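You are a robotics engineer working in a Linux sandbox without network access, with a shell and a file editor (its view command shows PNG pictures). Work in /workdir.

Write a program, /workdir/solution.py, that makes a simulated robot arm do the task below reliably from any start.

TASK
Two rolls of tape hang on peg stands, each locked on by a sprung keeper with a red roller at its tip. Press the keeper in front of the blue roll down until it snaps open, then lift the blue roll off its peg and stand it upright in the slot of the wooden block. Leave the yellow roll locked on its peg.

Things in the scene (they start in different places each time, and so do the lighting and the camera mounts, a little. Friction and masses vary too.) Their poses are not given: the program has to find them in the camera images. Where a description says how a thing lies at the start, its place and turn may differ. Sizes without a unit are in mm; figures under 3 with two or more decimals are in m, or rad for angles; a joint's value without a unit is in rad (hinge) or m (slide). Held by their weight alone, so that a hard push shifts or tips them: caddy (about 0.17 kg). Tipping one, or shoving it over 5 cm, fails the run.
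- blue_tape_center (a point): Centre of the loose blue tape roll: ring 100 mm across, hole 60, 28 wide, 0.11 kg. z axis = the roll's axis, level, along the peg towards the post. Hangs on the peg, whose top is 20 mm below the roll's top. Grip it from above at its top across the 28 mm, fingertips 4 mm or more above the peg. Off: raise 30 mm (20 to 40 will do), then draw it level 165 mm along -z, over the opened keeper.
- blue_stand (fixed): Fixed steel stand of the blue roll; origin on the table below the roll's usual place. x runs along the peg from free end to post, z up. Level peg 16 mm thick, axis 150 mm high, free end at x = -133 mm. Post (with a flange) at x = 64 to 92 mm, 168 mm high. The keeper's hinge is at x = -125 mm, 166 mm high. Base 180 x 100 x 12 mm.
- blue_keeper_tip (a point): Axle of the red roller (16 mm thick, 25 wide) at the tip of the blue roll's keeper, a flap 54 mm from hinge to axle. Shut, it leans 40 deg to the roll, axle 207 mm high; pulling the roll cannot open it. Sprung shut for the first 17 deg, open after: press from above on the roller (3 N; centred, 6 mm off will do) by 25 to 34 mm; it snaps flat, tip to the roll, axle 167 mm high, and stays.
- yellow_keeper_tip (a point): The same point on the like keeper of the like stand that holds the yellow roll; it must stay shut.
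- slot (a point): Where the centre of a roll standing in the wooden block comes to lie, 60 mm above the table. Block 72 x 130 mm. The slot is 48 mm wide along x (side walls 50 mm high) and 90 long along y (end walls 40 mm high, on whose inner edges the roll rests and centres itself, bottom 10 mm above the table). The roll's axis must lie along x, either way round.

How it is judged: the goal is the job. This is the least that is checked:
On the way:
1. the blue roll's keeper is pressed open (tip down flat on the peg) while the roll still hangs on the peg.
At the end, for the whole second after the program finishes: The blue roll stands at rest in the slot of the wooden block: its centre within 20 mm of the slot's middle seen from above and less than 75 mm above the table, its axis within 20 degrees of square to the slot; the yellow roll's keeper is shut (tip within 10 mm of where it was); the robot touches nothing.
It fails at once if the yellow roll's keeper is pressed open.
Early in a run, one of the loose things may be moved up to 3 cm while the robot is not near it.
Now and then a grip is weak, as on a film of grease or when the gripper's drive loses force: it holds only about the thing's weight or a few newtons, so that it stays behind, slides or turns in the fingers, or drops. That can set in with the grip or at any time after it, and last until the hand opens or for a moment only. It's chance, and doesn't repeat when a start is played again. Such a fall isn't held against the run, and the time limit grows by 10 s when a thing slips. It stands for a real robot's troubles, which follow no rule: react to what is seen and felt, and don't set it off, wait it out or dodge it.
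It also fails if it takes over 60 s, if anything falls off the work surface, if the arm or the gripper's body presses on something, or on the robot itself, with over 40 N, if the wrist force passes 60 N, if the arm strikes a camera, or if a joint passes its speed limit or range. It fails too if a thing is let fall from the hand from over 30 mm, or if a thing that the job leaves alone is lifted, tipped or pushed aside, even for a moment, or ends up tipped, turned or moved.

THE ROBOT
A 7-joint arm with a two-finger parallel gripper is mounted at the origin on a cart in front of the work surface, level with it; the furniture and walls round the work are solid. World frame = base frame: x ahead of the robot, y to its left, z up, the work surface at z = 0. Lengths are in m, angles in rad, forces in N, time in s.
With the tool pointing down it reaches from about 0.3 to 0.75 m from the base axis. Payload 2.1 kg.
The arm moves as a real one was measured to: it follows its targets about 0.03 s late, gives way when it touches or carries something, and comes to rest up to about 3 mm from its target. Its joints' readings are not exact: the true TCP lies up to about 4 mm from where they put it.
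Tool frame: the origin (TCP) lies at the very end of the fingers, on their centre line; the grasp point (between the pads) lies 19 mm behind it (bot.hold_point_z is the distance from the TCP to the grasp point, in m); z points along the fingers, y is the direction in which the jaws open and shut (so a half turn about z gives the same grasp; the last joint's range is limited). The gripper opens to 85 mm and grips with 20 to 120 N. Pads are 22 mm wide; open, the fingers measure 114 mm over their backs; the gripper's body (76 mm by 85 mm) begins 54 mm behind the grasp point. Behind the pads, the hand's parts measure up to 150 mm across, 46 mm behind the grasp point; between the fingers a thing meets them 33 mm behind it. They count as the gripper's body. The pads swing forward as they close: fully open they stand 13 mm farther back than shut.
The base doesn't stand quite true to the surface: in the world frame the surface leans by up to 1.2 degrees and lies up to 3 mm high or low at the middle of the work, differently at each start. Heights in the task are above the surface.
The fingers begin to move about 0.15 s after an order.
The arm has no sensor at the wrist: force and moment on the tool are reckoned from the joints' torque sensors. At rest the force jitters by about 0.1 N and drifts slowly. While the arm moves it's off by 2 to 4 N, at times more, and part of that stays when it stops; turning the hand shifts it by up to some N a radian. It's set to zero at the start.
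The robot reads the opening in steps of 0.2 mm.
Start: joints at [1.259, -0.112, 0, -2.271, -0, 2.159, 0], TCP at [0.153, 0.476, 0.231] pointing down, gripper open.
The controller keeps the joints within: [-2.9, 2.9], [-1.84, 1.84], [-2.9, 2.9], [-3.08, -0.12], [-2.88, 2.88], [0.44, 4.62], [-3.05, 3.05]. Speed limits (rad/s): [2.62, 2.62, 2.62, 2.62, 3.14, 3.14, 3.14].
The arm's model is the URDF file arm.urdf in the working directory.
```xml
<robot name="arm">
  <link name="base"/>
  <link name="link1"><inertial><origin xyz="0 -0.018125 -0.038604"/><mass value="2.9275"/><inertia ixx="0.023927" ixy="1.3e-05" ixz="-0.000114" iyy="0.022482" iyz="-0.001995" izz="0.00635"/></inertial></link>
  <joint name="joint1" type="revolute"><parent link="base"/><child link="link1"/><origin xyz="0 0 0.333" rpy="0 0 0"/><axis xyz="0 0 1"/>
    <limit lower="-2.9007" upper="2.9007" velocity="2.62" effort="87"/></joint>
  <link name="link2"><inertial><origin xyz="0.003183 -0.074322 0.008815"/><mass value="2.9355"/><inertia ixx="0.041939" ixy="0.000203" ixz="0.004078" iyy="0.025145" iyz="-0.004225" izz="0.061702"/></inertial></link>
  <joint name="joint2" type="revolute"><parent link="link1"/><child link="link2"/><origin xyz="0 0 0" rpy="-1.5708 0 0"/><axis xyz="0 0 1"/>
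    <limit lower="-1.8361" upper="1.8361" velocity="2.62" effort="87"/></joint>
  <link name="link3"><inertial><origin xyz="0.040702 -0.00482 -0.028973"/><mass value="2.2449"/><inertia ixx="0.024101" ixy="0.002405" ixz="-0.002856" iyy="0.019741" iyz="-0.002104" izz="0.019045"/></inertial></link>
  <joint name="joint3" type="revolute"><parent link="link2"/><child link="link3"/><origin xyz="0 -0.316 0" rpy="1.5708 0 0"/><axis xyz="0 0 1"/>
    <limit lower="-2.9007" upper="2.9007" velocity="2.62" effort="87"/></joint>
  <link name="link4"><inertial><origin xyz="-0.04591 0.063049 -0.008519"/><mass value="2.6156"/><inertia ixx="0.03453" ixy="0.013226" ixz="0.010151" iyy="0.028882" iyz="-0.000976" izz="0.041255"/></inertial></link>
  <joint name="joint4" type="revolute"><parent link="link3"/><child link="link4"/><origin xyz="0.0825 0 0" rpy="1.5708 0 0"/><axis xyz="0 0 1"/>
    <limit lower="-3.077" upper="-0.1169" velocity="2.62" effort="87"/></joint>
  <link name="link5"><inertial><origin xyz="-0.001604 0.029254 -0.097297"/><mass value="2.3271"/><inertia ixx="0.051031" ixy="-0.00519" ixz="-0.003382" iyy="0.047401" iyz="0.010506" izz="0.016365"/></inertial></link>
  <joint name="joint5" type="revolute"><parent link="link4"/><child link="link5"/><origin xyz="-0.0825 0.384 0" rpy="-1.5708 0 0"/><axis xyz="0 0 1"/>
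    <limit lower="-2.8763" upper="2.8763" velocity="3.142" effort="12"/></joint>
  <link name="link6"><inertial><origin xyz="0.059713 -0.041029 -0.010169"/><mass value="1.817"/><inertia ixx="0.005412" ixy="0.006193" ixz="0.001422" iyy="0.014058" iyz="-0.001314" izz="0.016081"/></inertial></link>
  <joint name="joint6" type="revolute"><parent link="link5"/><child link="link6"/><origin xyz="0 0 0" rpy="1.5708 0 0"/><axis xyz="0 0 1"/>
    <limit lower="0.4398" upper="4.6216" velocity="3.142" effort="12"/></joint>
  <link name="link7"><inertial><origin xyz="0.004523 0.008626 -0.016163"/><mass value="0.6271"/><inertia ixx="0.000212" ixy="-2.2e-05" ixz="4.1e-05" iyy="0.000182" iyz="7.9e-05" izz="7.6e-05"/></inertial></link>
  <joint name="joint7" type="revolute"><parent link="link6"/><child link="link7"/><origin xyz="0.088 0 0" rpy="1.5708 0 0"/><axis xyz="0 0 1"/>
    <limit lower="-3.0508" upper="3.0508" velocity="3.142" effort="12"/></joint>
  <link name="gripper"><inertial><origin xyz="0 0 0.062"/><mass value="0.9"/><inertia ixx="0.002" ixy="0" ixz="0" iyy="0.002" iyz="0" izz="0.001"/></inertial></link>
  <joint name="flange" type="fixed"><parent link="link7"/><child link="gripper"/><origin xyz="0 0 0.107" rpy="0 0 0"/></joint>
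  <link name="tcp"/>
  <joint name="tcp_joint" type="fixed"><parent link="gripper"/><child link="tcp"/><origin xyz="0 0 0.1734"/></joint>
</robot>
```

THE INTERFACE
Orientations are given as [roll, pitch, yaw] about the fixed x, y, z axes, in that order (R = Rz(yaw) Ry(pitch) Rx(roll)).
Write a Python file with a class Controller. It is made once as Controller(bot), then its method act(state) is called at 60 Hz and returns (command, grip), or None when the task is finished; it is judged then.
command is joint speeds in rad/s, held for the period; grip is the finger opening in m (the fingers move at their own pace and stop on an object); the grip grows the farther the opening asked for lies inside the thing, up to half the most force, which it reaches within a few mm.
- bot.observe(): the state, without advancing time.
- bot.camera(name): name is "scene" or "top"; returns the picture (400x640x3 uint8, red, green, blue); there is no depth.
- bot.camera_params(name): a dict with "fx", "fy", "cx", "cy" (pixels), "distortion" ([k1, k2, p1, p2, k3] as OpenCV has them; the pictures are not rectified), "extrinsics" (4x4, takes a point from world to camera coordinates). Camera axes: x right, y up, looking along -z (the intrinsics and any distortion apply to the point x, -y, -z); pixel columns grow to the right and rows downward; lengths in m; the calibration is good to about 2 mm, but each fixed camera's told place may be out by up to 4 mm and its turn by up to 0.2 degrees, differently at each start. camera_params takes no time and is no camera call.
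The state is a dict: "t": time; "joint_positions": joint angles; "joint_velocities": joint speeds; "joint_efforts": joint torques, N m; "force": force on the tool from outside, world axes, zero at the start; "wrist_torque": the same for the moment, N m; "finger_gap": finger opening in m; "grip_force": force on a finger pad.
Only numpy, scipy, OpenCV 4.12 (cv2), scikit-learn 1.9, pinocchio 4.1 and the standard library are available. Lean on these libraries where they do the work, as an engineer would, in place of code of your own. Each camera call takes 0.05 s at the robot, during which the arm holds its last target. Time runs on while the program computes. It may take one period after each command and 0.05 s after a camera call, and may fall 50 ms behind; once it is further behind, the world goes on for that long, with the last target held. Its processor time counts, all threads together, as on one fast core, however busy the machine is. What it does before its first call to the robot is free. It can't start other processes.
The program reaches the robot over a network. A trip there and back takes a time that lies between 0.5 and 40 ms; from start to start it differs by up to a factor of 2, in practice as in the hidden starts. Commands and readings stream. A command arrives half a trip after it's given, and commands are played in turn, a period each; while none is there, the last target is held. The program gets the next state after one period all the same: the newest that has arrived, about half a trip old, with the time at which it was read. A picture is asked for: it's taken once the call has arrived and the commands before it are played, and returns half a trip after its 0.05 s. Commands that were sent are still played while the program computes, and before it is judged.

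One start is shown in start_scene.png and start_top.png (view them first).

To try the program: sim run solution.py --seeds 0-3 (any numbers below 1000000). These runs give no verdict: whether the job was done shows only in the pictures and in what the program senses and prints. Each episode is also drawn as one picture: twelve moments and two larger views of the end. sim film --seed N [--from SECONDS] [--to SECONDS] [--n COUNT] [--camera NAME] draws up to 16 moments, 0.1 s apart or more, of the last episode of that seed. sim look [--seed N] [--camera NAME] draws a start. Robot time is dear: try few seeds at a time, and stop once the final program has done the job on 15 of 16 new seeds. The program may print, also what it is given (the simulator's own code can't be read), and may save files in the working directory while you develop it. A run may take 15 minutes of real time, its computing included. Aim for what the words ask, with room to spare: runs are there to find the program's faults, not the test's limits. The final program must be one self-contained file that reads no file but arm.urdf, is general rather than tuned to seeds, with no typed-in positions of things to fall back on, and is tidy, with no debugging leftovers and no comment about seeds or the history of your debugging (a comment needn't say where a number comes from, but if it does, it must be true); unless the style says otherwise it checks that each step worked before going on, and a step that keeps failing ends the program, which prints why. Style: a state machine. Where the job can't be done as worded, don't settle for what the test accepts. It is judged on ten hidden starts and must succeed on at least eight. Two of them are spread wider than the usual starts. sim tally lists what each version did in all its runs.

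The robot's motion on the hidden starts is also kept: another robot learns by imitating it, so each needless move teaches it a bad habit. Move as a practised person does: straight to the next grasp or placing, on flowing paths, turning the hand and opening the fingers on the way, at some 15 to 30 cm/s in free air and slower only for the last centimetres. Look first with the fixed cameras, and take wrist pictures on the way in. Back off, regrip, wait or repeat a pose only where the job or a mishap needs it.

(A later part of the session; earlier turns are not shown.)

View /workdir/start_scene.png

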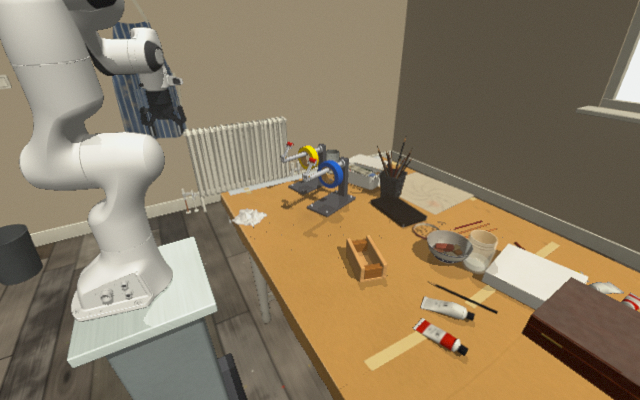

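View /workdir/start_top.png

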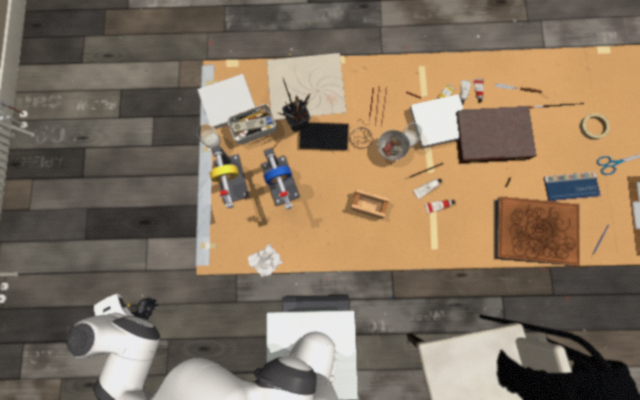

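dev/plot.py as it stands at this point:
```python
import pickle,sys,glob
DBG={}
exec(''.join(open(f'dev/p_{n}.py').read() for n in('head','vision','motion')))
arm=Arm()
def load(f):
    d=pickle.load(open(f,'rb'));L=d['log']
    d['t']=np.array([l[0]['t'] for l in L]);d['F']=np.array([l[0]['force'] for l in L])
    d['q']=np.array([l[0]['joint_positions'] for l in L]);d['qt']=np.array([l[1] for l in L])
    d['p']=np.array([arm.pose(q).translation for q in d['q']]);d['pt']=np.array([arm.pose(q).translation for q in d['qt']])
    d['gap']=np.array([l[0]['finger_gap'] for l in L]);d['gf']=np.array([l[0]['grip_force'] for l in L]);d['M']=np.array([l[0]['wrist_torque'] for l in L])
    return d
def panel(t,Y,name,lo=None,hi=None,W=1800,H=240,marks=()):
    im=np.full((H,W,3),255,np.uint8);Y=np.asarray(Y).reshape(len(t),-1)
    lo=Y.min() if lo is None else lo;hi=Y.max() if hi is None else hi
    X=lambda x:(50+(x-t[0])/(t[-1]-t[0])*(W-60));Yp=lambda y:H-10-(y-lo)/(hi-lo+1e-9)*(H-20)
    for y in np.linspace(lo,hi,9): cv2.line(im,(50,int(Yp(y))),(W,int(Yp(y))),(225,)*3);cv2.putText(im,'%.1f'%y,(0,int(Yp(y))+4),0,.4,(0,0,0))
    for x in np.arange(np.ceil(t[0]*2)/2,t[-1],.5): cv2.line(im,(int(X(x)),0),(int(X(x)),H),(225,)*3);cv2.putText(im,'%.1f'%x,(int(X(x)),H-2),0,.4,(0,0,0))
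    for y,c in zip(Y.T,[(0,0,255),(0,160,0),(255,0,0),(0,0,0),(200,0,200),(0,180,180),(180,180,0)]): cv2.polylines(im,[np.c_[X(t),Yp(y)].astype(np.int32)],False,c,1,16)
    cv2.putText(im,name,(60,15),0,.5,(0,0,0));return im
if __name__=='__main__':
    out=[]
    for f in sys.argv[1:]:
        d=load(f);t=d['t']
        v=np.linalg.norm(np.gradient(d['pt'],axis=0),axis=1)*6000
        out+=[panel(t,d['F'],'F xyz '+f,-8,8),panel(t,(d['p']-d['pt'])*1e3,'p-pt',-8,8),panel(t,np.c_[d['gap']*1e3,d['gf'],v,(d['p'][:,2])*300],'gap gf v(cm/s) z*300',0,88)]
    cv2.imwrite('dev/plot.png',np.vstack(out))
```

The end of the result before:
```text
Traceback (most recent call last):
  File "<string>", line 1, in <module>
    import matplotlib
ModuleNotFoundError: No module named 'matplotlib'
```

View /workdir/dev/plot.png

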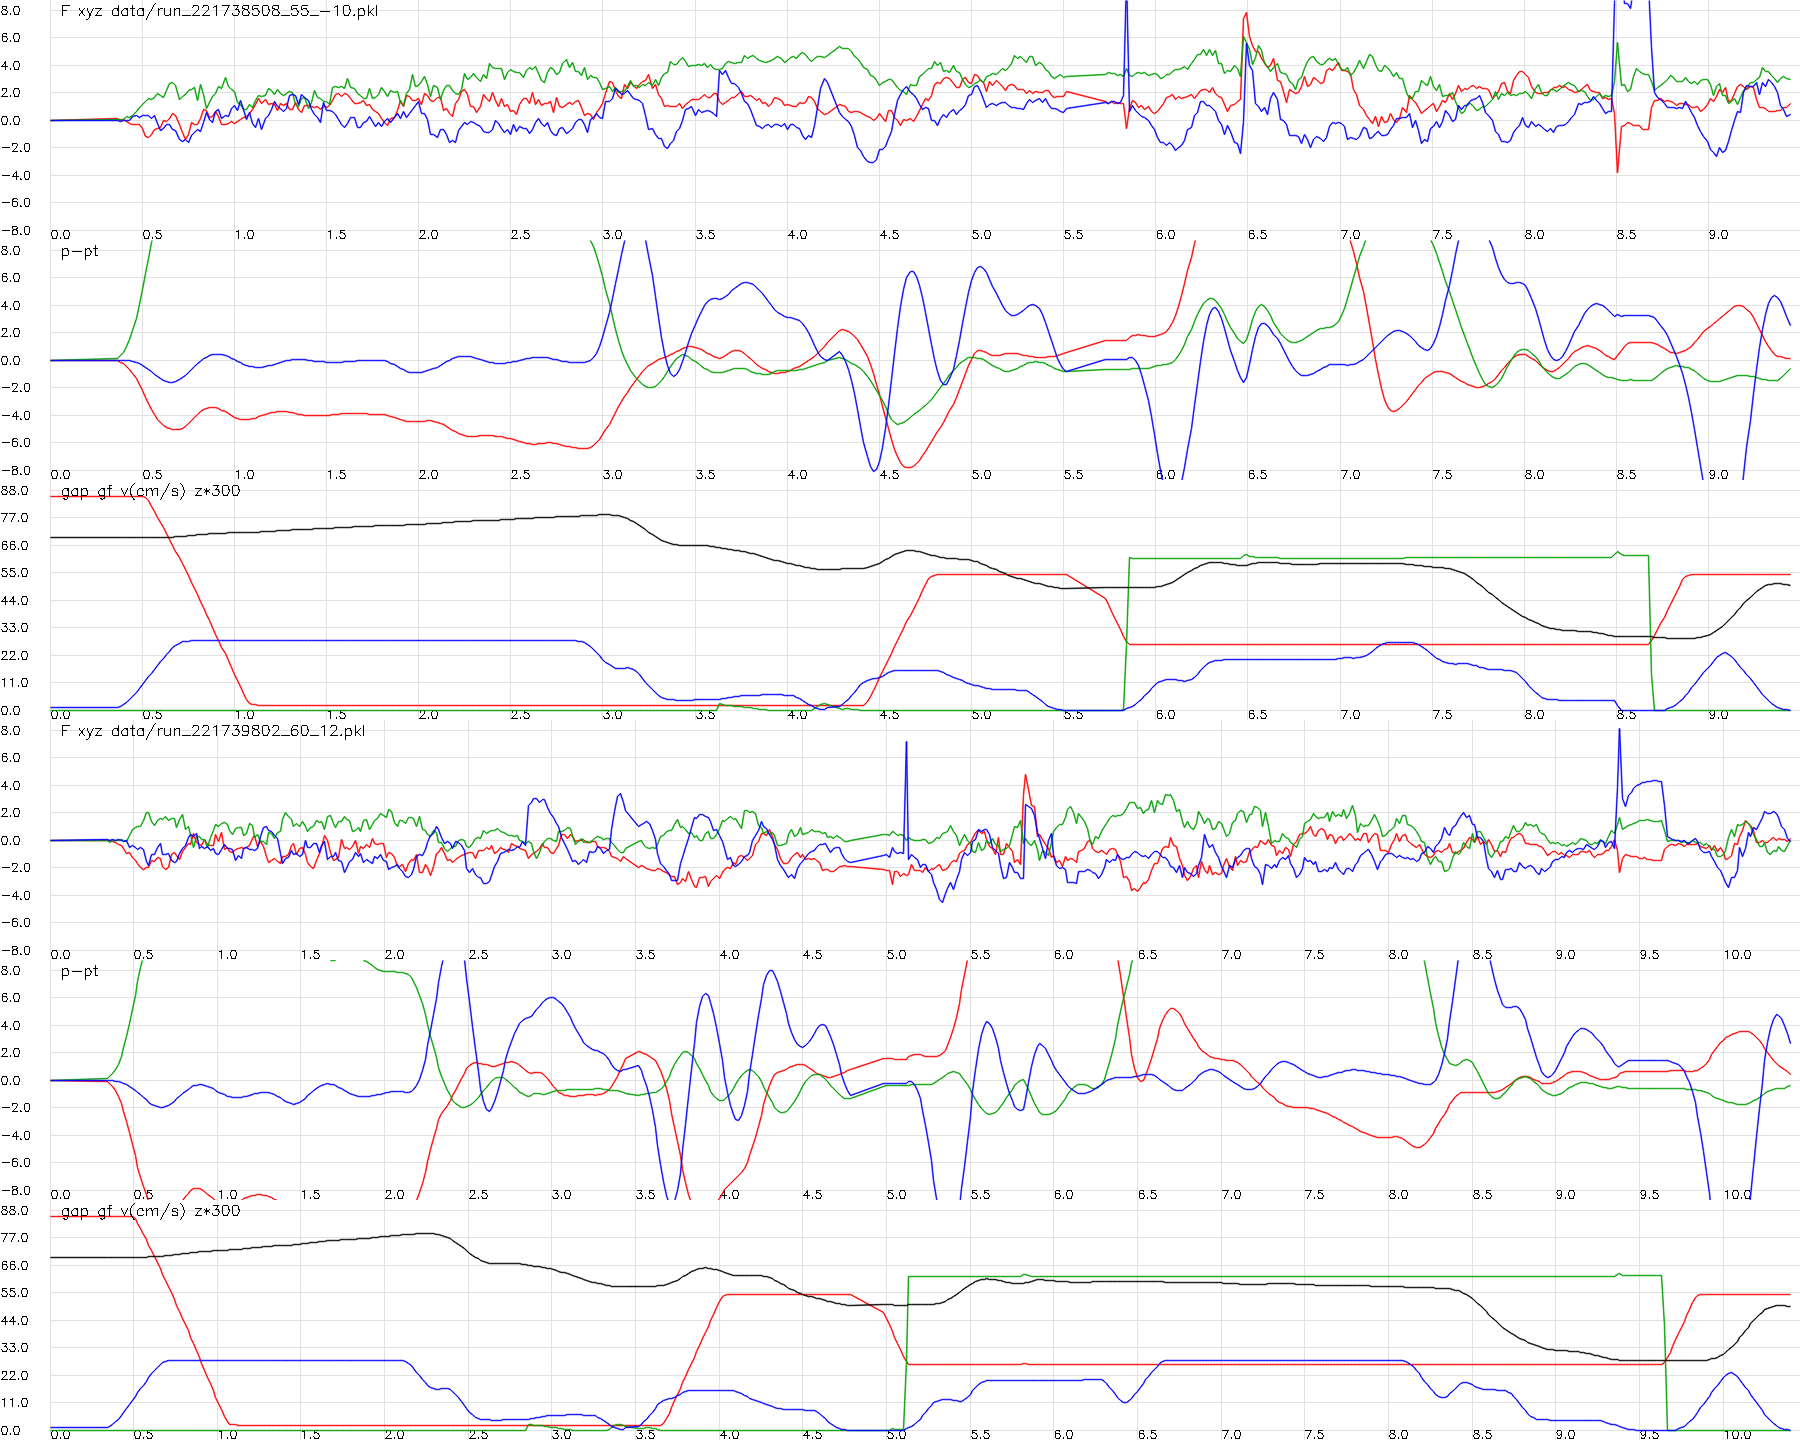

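```bash
cd /workdir; cat > dev/an.py <<'E'
exec(open('dev/plot.py').read().split("if __name__")[0])
np.set_printoptions(precision=1,suppress=True,linewidth=200)
for f in sorted(glob.glob('data/run_*')):
    d=load(f);st=Frame(*d['stand']);P=st.local(d['p'])*1e3;Pt=st.local(d['pt'])*1e3;m={n:i for n,t,i in d['marks']}
    print(f)
    for i in list(range(m['grip']-46,m['grip']+8,1))+list(range(m['carry']-3,m['carry']+62,3)): print('%.3f'%d['t'][i],P[i],Pt[i],d['F'][i],'%.1f %.1f'%(d['gf'][i],d['gap'][i]*1e3))
    for i in range(m['release']-14,m['release']+2): print('%.3f'%d['t'][i],(d['p'][i]-d['seat'])*1e3,d['F'][i])
E
python3 dev/an.py
```

```text
data/run_221738508_55_-10.pkl
3.450 [-89.6   0.  219. ] [-90.5   0.  218.4] [1.1 4.2 0.7] 0.0 1.9
3.467 [-89.5  -0.1 219. ] [-90.5   0.  217.8] [1.2 3.9 0.8] 0.0 1.9
3.483 [-89.6  -0.3 219. ] [-90.5   0.  217.1] [1.5 4.  1. ] 0.0 1.9
3.500 [-89.7  -0.4 219. ] [-90.5   0.  216.4] [1.5 3.9 0.3] 0.0 1.9
3.517 [-89.9  -0.5 218.9] [-90.4   0.  215.8] [1.5 4.  0.7] 0.0 1.9
3.533 [-90.   -0.7 218.7] [-90.4   0.  215.1] [1.6 4.  0.6] 0.0 1.9
3.550 [-90.2  -0.7 218.4] [-90.4   0.  214.4] [1.8 4.1 0.6] 0.0 1.9
3.567 [-90.3  -0.8 218. ] [-90.4   0.  213.8] [1.6 3.8 0.7] 0.0 1.9
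3.583 [-90.4  -0.9 217.5] [-90.4   0.  213.1] [1.6 4.  0.6] 0.0 1.9
3.600 [-90.5  -0.9 216.9] [-90.4   0.  212.4] [1.9 3.8 0.5] 0.0 1.9
3.617 [-90.6  -0.9 216.2] [-90.3   0.  211.7] [1.9 3.7 0.3] 0.0 1.9
3.633 [-90.6  -0.8 215.4] [-90.3   0.  211. ] [1.3 3.6 3.6] 2.4 1.9
3.650 [-90.5  -0.9 214.7] [-90.2   0.  210.3] [1.1 3.8 3.3] 2.0 1.9
3.667 [-90.2  -0.9 214.1] [-90.1   0.  209.5] [1.3 4.1 3.6] 1.9 1.9
3.683 [-89.8  -0.9 213.6] [-89.9   0.  208.8] [1.4 4.3 3.1] 1.8 1.9
3.700 [-89.5  -0.8 213. ] [-89.7   0.  207.9] [1.6 4.2 2.7] 1.6 1.9
3.717 [-89.1  -0.8 212.4] [-89.5   0.  207.1] [1.7 4.1 2.6] 1.5 1.9
3.733 [-88.9  -0.8 211.7] [-89.2  -0.  206.3] [1.9 4.2 2.4] 1.4 1.9
3.750 [-88.6  -0.8 211. ] [-88.8  -0.  205.4] [2.1 4.2 1.9] 1.3 1.9
3.767 [-88.4  -0.8 210.2] [-88.5  -0.  204.5] [1.7 4.7 1.3] 1.1 1.9
3.783 [-88.2  -0.8 209.3] [-88.1  -0.  203.6] [1.7 4.5 1.2] 1.0 1.9
3.800 [-88.   -0.8 208.3] [-87.6  -0.  202.7] [1.8 4.6 0.8] 0.8 1.9
3.817 [-87.8  -0.8 207.3] [-87.2  -0.  201.8] [1.7 4.7 0.2] 0.7 1.9
3.833 [-87.6  -0.7 206.2] [-86.8  -0.  200.9] [ 1.4  4.5 -0.4] 0.5 1.9
3.850 [-87.3  -0.7 205.1] [-86.4  -0.  200. ] [ 1.6  4.3 -0.5] 0.3 1.9
3.867 [-87.   -0.7 203.9] [-85.9  -0.  199.1] [ 1.2  4.2 -0.6] 0.2 1.9
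3.883 [-86.7  -0.7 202.7] [-85.5  -0.  198.2] [ 1.2  4.2 -0.4] 0.0 1.9
3.900 [-86.3  -0.6 201.5] [-85.1  -0.  197.3] [ 1.   4.2 -0.3] 0.0 1.9
3.917 [-85.9  -0.5 200.3] [-84.7  -0.  196.4] [ 1.2  4.3 -0.6] 0.0 1.9
3.933 [-85.5  -0.4 199.2] [-84.2  -0.  195.5] [ 1.7  4.5 -0.3] 0.0 1.9
3.950 [-85.1  -0.4 198. ] [-83.8  -0.1 194.6] [ 1.5  4.6 -0.3] 0.0 1.9
3.967 [-84.6  -0.3 197. ] [-83.4  -0.1 193.7] [ 1.4  4.5 -0.5] 0.0 1.9
3.983 [-84.1  -0.4 195.9] [-82.9  -0.1 192.8] [ 1.1  4.2 -0.3] 0.0 1.9
4.000 [-83.6  -0.4 195. ] [-82.5  -0.1 191.9] [ 1.1  4.3 -0.7] 0.0 1.9
4.017 [-83.1  -0.4 194. ] [-82.1  -0.1 191. ] [ 1.1  4.5 -0.3] 0.0 1.9
4.033 [-82.6  -0.5 193.1] [-81.7  -0.1 190.1] [ 1.   4.6 -0.3] 0.0 1.9
4.050 [-82.2  -0.5 192.3] [-81.3  -0.1 189.3] [ 1.   4.5 -0.5] 0.0 1.9
4.067 [-81.7  -0.5 191.4] [-80.9  -0.1 188.6] [ 1.3  4.8 -0.6] 0.0 1.9
4.083 [-81.3  -0.5 190.6] [-80.6  -0.1 187.9] [ 1.2  4.9 -1.1] 0.0 1.9
4.100 [-80.9  -0.5 189.8] [-80.4  -0.1 187.4] [ 1.3  4.8 -1.4] 0.0 1.9
4.117 [-80.5  -0.5 189. ] [-80.2  -0.1 187. ] [ 1.7  4.5 -1.1] 0.0 1.9
4.133 [-80.2  -0.6 188.3] [-80.1  -0.1 186.7] [ 1.6  4.2 -1.2] 0.0 1.9
4.150 [-79.9  -0.6 187.6] [-80.   -0.1 186.5] [ 1.3  4.5 -0.4] 0.5 1.9
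4.167 [-79.6  -0.6 187. ] [-79.9  -0.1 186.4] [0.8 4.6 0.9] 1.3 1.9
4.183 [-79.4  -0.6 186.6] [-79.9  -0.1 186.4] [0.6 4.6 2.3] 2.1 1.9
4.200 [-79.1  -0.6 186.4] [-79.9  -0.1 186.4] [0.4 4.6 3. ] 2.5 1.9
4.217 [-78.8  -0.6 186.5] [-79.9  -0.1 186.5] [0.5 4.7 2.7] 2.4 1.9
4.283 [-77.8  -0.8 187.3] [-79.9  -0.1 186.7] [1.1 5.3 0.5] 0.4 1.9
4.300 [-77.8  -0.9 187.4] [-79.9  -0.1 187. ] [1.1 5.2 0.3] 0.3 1.9
4.317 [-77.9  -0.9 187.4] [-79.9  -0.1 187.5] [1.  5.2 0. ] 0.4 1.9
4.333 [-78.   -1.  187.4] [-79.9  -0.1 188.1] [ 0.6  5.2 -0.1] 0.5 1.9
4.350 [-78.1  -1.1 187.5] [-79.8  -0.1 188.9] [ 0.5  5.  -0.5] 0.3 1.9
4.367 [-78.2  -1.1 187.5] [-79.7  -0.1 190. ] [ 0.6  4.6 -1.1] 0.2 1.9
4.383 [-78.3  -1.1 187.7] [-79.5  -0.1 191.3] [ 0.6  4.5 -2. ] 0.0 1.9
5.808 [ -0.6  -1.1 163.6] [ -1.6   0.2 163.5] [1.2 3.3 1.3] 0.0 32.0
5.858 [ -0.4  -1.1 163.9] [ -1.6   0.2 163.6] [0.8 3.2 0.6] 60.9 26.3
5.908 [ -0.2  -1.2 164.2] [ -1.7   0.2 164.6] [0.9 3.4 0.5] 60.7 26.3
5.958 [ -0.3  -1.1 164.2] [ -1.7   0.2 167.1] [ 1.   3.3 -0. ] 60.7 26.3
6.008 [ -0.2  -0.9 164.9] [ -1.8   0.2 171.7] [ 0.6  3.3 -1.3] 60.7 26.3
6.058 [ -0.   -1.  167.8] [ -2.    0.2 177.5] [ 1.6  3.3 -1.8] 60.7 26.3
6.108 [  0.2  -1.1 173.3] [ -2.9   0.2 183.5] [ 1.5  3.7 -2.3] 60.7 26.3
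6.158 [  0.1  -1.  181. ] [ -5.7   0.3 188.7] [ 1.6  3.9 -1.5] 60.7 26.3
6.208 [ -1.7  -0.6 188.9] [-10.6   0.3 192. ] [1.6 4.4 0.3] 60.7 26.3
6.258 [ -6.   -0.5 194.8] [-18.    0.3 193.3] [2.2 5.2 1.4] 60.7 26.3
6.308 [-13.5  -0.9 197.5] [-27.3   0.3 193.5] [2.4 4.7 0.9] 60.7 26.3
6.358 [-24.3  -1.4 196.7] [-37.2   0.3 193.5] [ 1.6  4.1 -0.3] 60.7 26.3
6.408 [-36.4  -1.9 194.4] [-47.2   0.3 193.5] [ 1.   3.5 -0.8] 60.7 26.3
6.458 [-48.   -2.3 192.4] [-57.2   0.3 193.5] [ 1.5  3.1 -2.4] 60.7 26.3
6.508 [-55.5  -2.6 193.4] [-67.2   0.3 193.5] [6.1 5.2 4. ] 61.4 26.3
6.558 [-63.2  -1.7 196.1] [-77.2   0.3 193.5] [5.  5.4 1. ] 60.9 26.3
6.608 [-74.9  -1.2 196.2] [-87.2   0.3 193.5] [3.8 3.9 0.4] 60.9 26.3
6.658 [-86.7  -1.9 195.3] [-97.2   0.3 193.5] [2.9 4.1 1.5] 61.0 26.3
6.708 [-98.   -2.2 194. ] [-107.2    0.3  193.5] [ 1.2  3.3 -0.3] 60.8 26.3
6.758 [-108.5   -2.1  192.9] [-117.2    0.3  193.5] [ 1.9  2.2 -1.1] 60.8 26.3
6.808 [-118.2   -2.   192.5] [-127.2    0.3  193.5] [ 3.2  3.8 -1. ] 60.8 26.3
6.858 [-127.6   -1.8  192.7] [-137.2    0.3  193.5] [ 3.1  4.6 -1.4] 60.8 26.3
8.292 [ 0.8 -0.3 11.3] [2.  2.1 1.2]
8.308 [ 0.9 -0.3 11.1] [2.2 2.1 1.1]
8.325 [ 1.  -0.3 10.8] [2.4 2.1 1.3]
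8.342 [ 1.  -0.3 10.5] [2.6 1.7 1.3]
8.358 [ 1.  -0.5 10. ] [2.1 1.4 1.4]
8.375 [ 0.9 -0.6  9.5] [2.1 1.5 1.7]
8.392 [ 0.8 -0.8  8.9] [2.  1.7 1.4]
8.408 [ 0.7 -0.9  8.2] [2.  1.9 1.2]
8.425 [ 0.5 -1.1  7.4] [1.6 1.6 0.9]
8.442 [ 0.4 -1.2  6.6] [1.7 1.8 0.5]
8.458 [ 0.2 -1.3  5.7] [1.5 1.7 0.6]
8.475 [ 0.1 -1.3  4.8] [1.5 1.8 0.6]
8.492 [ 0.  -1.3  4. ] [0.5 2.8 8.6]
8.508 [ 0.3 -1.4  3.5] [-3.8  5.7 21.5]
8.525 [ 0.7 -1.5  3.4] [-0.5  2.5 10.6]
8.542 [ 1.  -1.5  3.4] [-0.4  2.6  8.5]
data/run_221739802_60_12.pkl
2.675 [-89.4   0.4 217.6] [-90.4   0.  218.5] [-0.9  0.8 -1.6] 0.0 1.9
2.692 [-89.3   0.4 217.7] [-90.4   0.  217.8] [-0.6  0.6 -0.9] 0.0 1.9
2.708 [-89.2   0.4 217.9] [-90.4   0.  217.2] [-0.7  0.5 -0.9] 0.0 1.9
2.725 [-89.1   0.3 218. ] [-90.4   0.  216.5] [-0.7  0.5 -0.8] 0.0 1.9
2.742 [-89.1   0.1 218. ] [-90.4   0.  215.8] [-0.9  0.3 -0.7] 0.0 1.9
2.758 [-89.   -0.1 218. ] [-90.4   0.  215.2] [-0.2  0.3 -0.8] 0.0 1.9
2.775 [-89.   -0.3 217.9] [-90.3   0.  214.5] [-0.4  0.3 -0.7] 0.0 1.9
2.792 [-89.1  -0.5 217.6] [-90.3   0.  213.8] [-0.5  0.3 -0.5] 0.0 1.9
2.808 [-89.2  -0.7 217.3] [-90.3   0.  213.1] [-0.6 -0.  -0.5] 0.0 1.9
2.825 [-89.3  -0.8 216.8] [-90.3   0.  212.5] [-0.7 -0.1 -0.1] 0.0 1.9
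2.842 [-89.4  -1.  216.3] [-90.3   0.  211.8] [-0.8 -0.2 -0.4] 0.0 1.9
2.858 [-89.5  -1.1 215.6] [-90.2   0.  211.1] [-1.4 -0.1  2.5] 2.1 1.9
2.875 [-89.5  -1.  215. ] [-90.1   0.  210.3] [-1.1 -0.3  2.7] 2.1 1.9
2.892 [-89.4  -0.9 214.5] [-90.    0.  209.6] [-1.  -0.9  3. ] 2.0 1.9
2.908 [-89.2  -0.8 213.9] [-89.9   0.  208.8] [-0.8 -1.3  3. ] 1.9 1.9
2.925 [-89.   -0.9 213.4] [-89.7   0.  208. ] [-0.6 -0.9  2.8] 1.7 1.9
2.942 [-88.9  -0.9 212.8] [-89.5  -0.  207.2] [-0.3 -0.3  3. ] 1.6 1.9
2.958 [-88.7  -1.  212.1] [-89.2  -0.  206.3] [-0.5 -0.1  2.9] 1.5 1.9
2.975 [-88.6  -0.9 211.4] [-88.9  -0.  205.5] [-0.6  0.1  2.4] 1.3 1.9
2.992 [-88.6  -0.9 210.6] [-88.5  -0.  204.6] [-0.9  0.1  1.9] 1.1 1.9
3.008 [-88.5  -0.9 209.7] [-88.1  -0.  203.7] [-1.  -0.   1.7] 1.1 1.9
3.025 [-88.3  -0.9 208.7] [-87.7  -0.  202.8] [-0.6 -0.1  1.2] 0.9 1.9
3.042 [-88.1  -0.9 207.6] [-87.3  -0.  201.9] [-0.4  0.6  1. ] 0.7 1.9
3.058 [-87.8  -0.9 206.5] [-86.9  -0.  201. ] [0.4 0.6 0.2] 0.5 1.9
3.075 [-87.5  -0.9 205.3] [-86.5  -0.  200.1] [ 0.4  0.7 -0.3] 0.3 1.9
3.092 [-87.1  -0.9 204.1] [-86.   -0.  199.2] [ 0.1  0.9 -0.7] 0.2 1.9
3.108 [-86.7  -0.9 202.8] [-85.6  -0.  198.3] [ 0.4  0.8 -1.2] 0.0 1.9
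3.125 [-86.3  -0.9 201.5] [-85.2  -0.  197.3] [ 0.2  0.3 -1.6] 0.0 1.9
3.142 [-85.9  -0.9 200.2] [-84.8  -0.  196.4] [-0.1 -0.3 -1.5] 0.0 1.9
3.158 [-85.4  -0.9 198.9] [-84.4  -0.  195.5] [-0.  -0.1 -1.8] 0.0 1.9
3.175 [-85.   -0.9 197.7] [-83.9  -0.  194.6] [-0.   0.1 -1.6] 0.0 1.9
3.192 [-84.5  -0.9 196.5] [-83.5  -0.  193.7] [ 0.  -0.2 -1.4] 0.0 1.9
3.208 [-84.1  -0.9 195.3] [-83.1  -0.  192.8] [-0.1 -0.1 -1.6] 0.0 1.9
3.225 [-83.7  -0.9 194.2] [-82.7  -0.  191.9] [-0.2 -0.2 -0.8] 0.0 1.9
3.242 [-83.3  -0.9 193.2] [-82.3  -0.  191. ] [-0.1 -0.1 -0.9] 0.0 1.9
3.258 [-82.9  -0.9 192.3] [-81.9  -0.  190.1] [-0.1  0.2 -0.8] 0.0 1.9
3.275 [-82.5  -0.8 191.4] [-81.5  -0.  189.3] [-0.4  0.2 -0.4] 0.0 1.9
3.292 [-82.1  -0.8 190.6] [-81.1  -0.1 188.6] [-0.6  0.2 -0.7] 0.0 1.9
3.308 [-81.7  -0.9 189.8] [-80.8  -0.1 187.9] [-0.6  0.1 -1. ] 0.0 1.9
3.325 [-81.3  -0.9 189.1] [-80.6  -0.1 187.4] [-0.6  0.1 -0.8] 0.0 1.9
3.342 [-81.   -0.9 188.4] [-80.4  -0.1 187. ] [-0.8  0.1 -0.7] 0.0 1.9
3.358 [-80.6  -0.9 187.8] [-80.3  -0.1 186.7] [-1.2 -0.1  0.7] 1.0 1.9
3.375 [-80.2  -0.9 187.4] [-80.2  -0.1 186.5] [-1.2 -0.4  2.1] 1.8 1.9
3.392 [-79.7  -0.8 187.1] [-80.1  -0.1 186.4] [-1.3 -0.7  3.2] 2.3 1.9
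3.408 [-79.3  -0.8 187. ] [-80.1  -0.1 186.4] [-1.6 -0.9  3.4] 2.3 1.9
3.425 [-78.8  -0.8 187.1] [-80.1  -0.1 186.4] [-1.2 -0.9  2.7] 2.0 1.9
3.442 [-78.4  -0.8 187.3] [-80.1  -0.1 186.5] [-1.3 -0.6  2.1] 1.5 1.9
3.517 [-77.9  -0.8 187.7] [-80.1  -0.1 186.7] [-2.  -0.1  1. ] 0.7 1.9
3.533 [-78.   -0.8 187.7] [-80.1  -0.1 187. ] [-1.9 -0.1  1.1] 0.8 1.9
3.550 [-78.   -0.8 187.7] [-80.1  -0.1 187.5] [-1.9 -0.3  1.2] 0.8 1.9
3.567 [-78.1  -0.7 187.7] [-80.1  -0.1 188.1] [-2.1 -0.5  1.3] 0.8 1.9
3.583 [-78.1  -0.7 187.7] [-80.   -0.  188.9] [-2.1 -0.6  1.2] 0.8 1.9
3.600 [-78.1  -0.7 187.7] [-79.9  -0.  190. ] [-2.2 -0.6  0.7] 0.7 1.9
3.617 [-78.1  -0.7 187.8] [-79.7  -0.  191.3] [-2.2 -0.6  0. ] 0.6 1.9
5.083 [  5.6  -0.1 163.2] [  4.    0.1 163.5] [-2.6  0.4 -0.9] 0.2 32.0
5.133 [  5.8  -0.  163.6] [  4.    0.1 163.6] [-2.5  0.2 -1.4] 61.3 26.3
5.183 [  5.9   0.1 163.9] [  4.    0.1 164.6] [-2.2 -0.  -1.5] 61.2 26.3
5.233 [  5.8   0.  163.8] [  4.    0.1 167.1] [-2.   0.1 -1.8] 61.2 26.3
5.283 [  5.7   0.1 164.4] [  4.    0.1 171.7] [-2.1 -0.1 -3.1] 61.2 26.3
5.333 [  5.8   0.6 166.8] [  3.8   0.1 177.5] [-2.3  0.5 -4.5] 61.2 26.3
5.383 [  6.    1.2 172. ] [  3.    0.1 183.5] [-1.7  1.1 -3.1] 61.2 26.3
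5.433 [  5.7   1.4 179.5] [  0.3   0.2 188.7] [-1.  -0.4 -2.3] 61.2 26.3
5.483 [  4.2   1.2 187.6] [ -4.6   0.2 192. ] [-0.3 -0.  -1.1] 61.2 26.3
5.533 [  0.4   0.7 194.2] [-12.    0.2 193.3] [ 0.6 -0.9  0.1] 61.3 26.3
5.583 [ -6.1   0.3 197.6] [-21.3   0.2 193.5] [ 0.6 -0.6  0.7] 61.3 26.3
5.633 [-15.8   0.2 197.3] [-31.2   0.2 193.5] [-0.6  0.1 -0.5] 61.3 26.3
5.683 [-27.2   0.5 195. ] [-41.2   0.2 193.5] [-1.  -0.8 -1.9] 61.3 26.3
5.733 [-38.5   1.2 192.6] [-51.2   0.2 193.5] [-0.5 -0.4 -1.6] 61.3 26.3
5.783 [-49.2   1.9 191.5] [-61.2   0.2 193.5] [-1.5  0.9 -2.4] 61.3 26.3
5.833 [-57.9   2.1 192.2] [-71.2   0.2 193.5] [4.8 0.1 2.6] 62.2 26.5
5.883 [-63.6   1.3 195.5] [-81.2   0.2 193.5] [ 2.5 -0.1  1.8] 61.4 26.3
5.933 [-75.6   0.2 196.2] [-91.2   0.2 193.5] [ 0.  -0.8 -0.6] 61.3 26.3
5.983 [-88.5  -0.3 195. ] [-101.2    0.2  193.5] [-1.3 -0.2  0.5] 61.5 26.3
6.033 [-99.5   0.1 194. ] [-111.2    0.2  193.5] [-1.5  1.1 -2. ] 61.3 26.3
6.083 [-109.5    1.   193.2] [-121.2    0.2  193.5] [-1.5  2.2 -3.1] 61.3 26.3
6.133 [-119.3    1.7  192.7] [-131.2    0.2  193.5] [-1.6  1.2 -3.2] 61.3 26.3
9.250 [ 0.1 -0.4  4.2] [-1.1 -0.2 -0.5]
9.267 [ 0.1 -0.5  3.3] [-1.1  0.  -0.1]
9.283 [ 0.  -0.5  2.4] [-1.  -0.2 -0.1]
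9.300 [ 0.  -0.6  1.6] [-0.8 -0.2 -0.5]
9.317 [ 0.  -0.6  0.8] [-0.8  0.3 -0.2]
9.333 [ 0.1 -0.6  0. ] [-0.5  0.7 -0.1]
9.350 [ 0.2 -0.5 -0.7] [ 0.   0.5 -0.6]
9.367 [ 0.3 -0.5 -1.2] [-0.8  1.2  3.8]
9.383 [ 0.5 -0.5 -1.5] [-2.4  1.7  8.1]
9.400 [ 0.6 -0.5 -1.6] [-1.3  0.8  3. ]
9.417 [ 0.6 -0.6 -1.6] [-1.   0.9  2.4]
9.433 [ 0.6 -0.6 -1.5] [-1.2  1.1  3.2]
9.450 [ 0.6 -0.6 -1.6] [-1.2  1.1  3.5]
9.467 [ 0.6 -0.6 -1.6] [-1.2  1.2  3.7]
9.483 [ 0.6 -0.6 -1.6] [-1.2  1.3  4. ]
9.500 [ 0.6 -0.6 -1.6] [-1.3  1.4  4.1]
```

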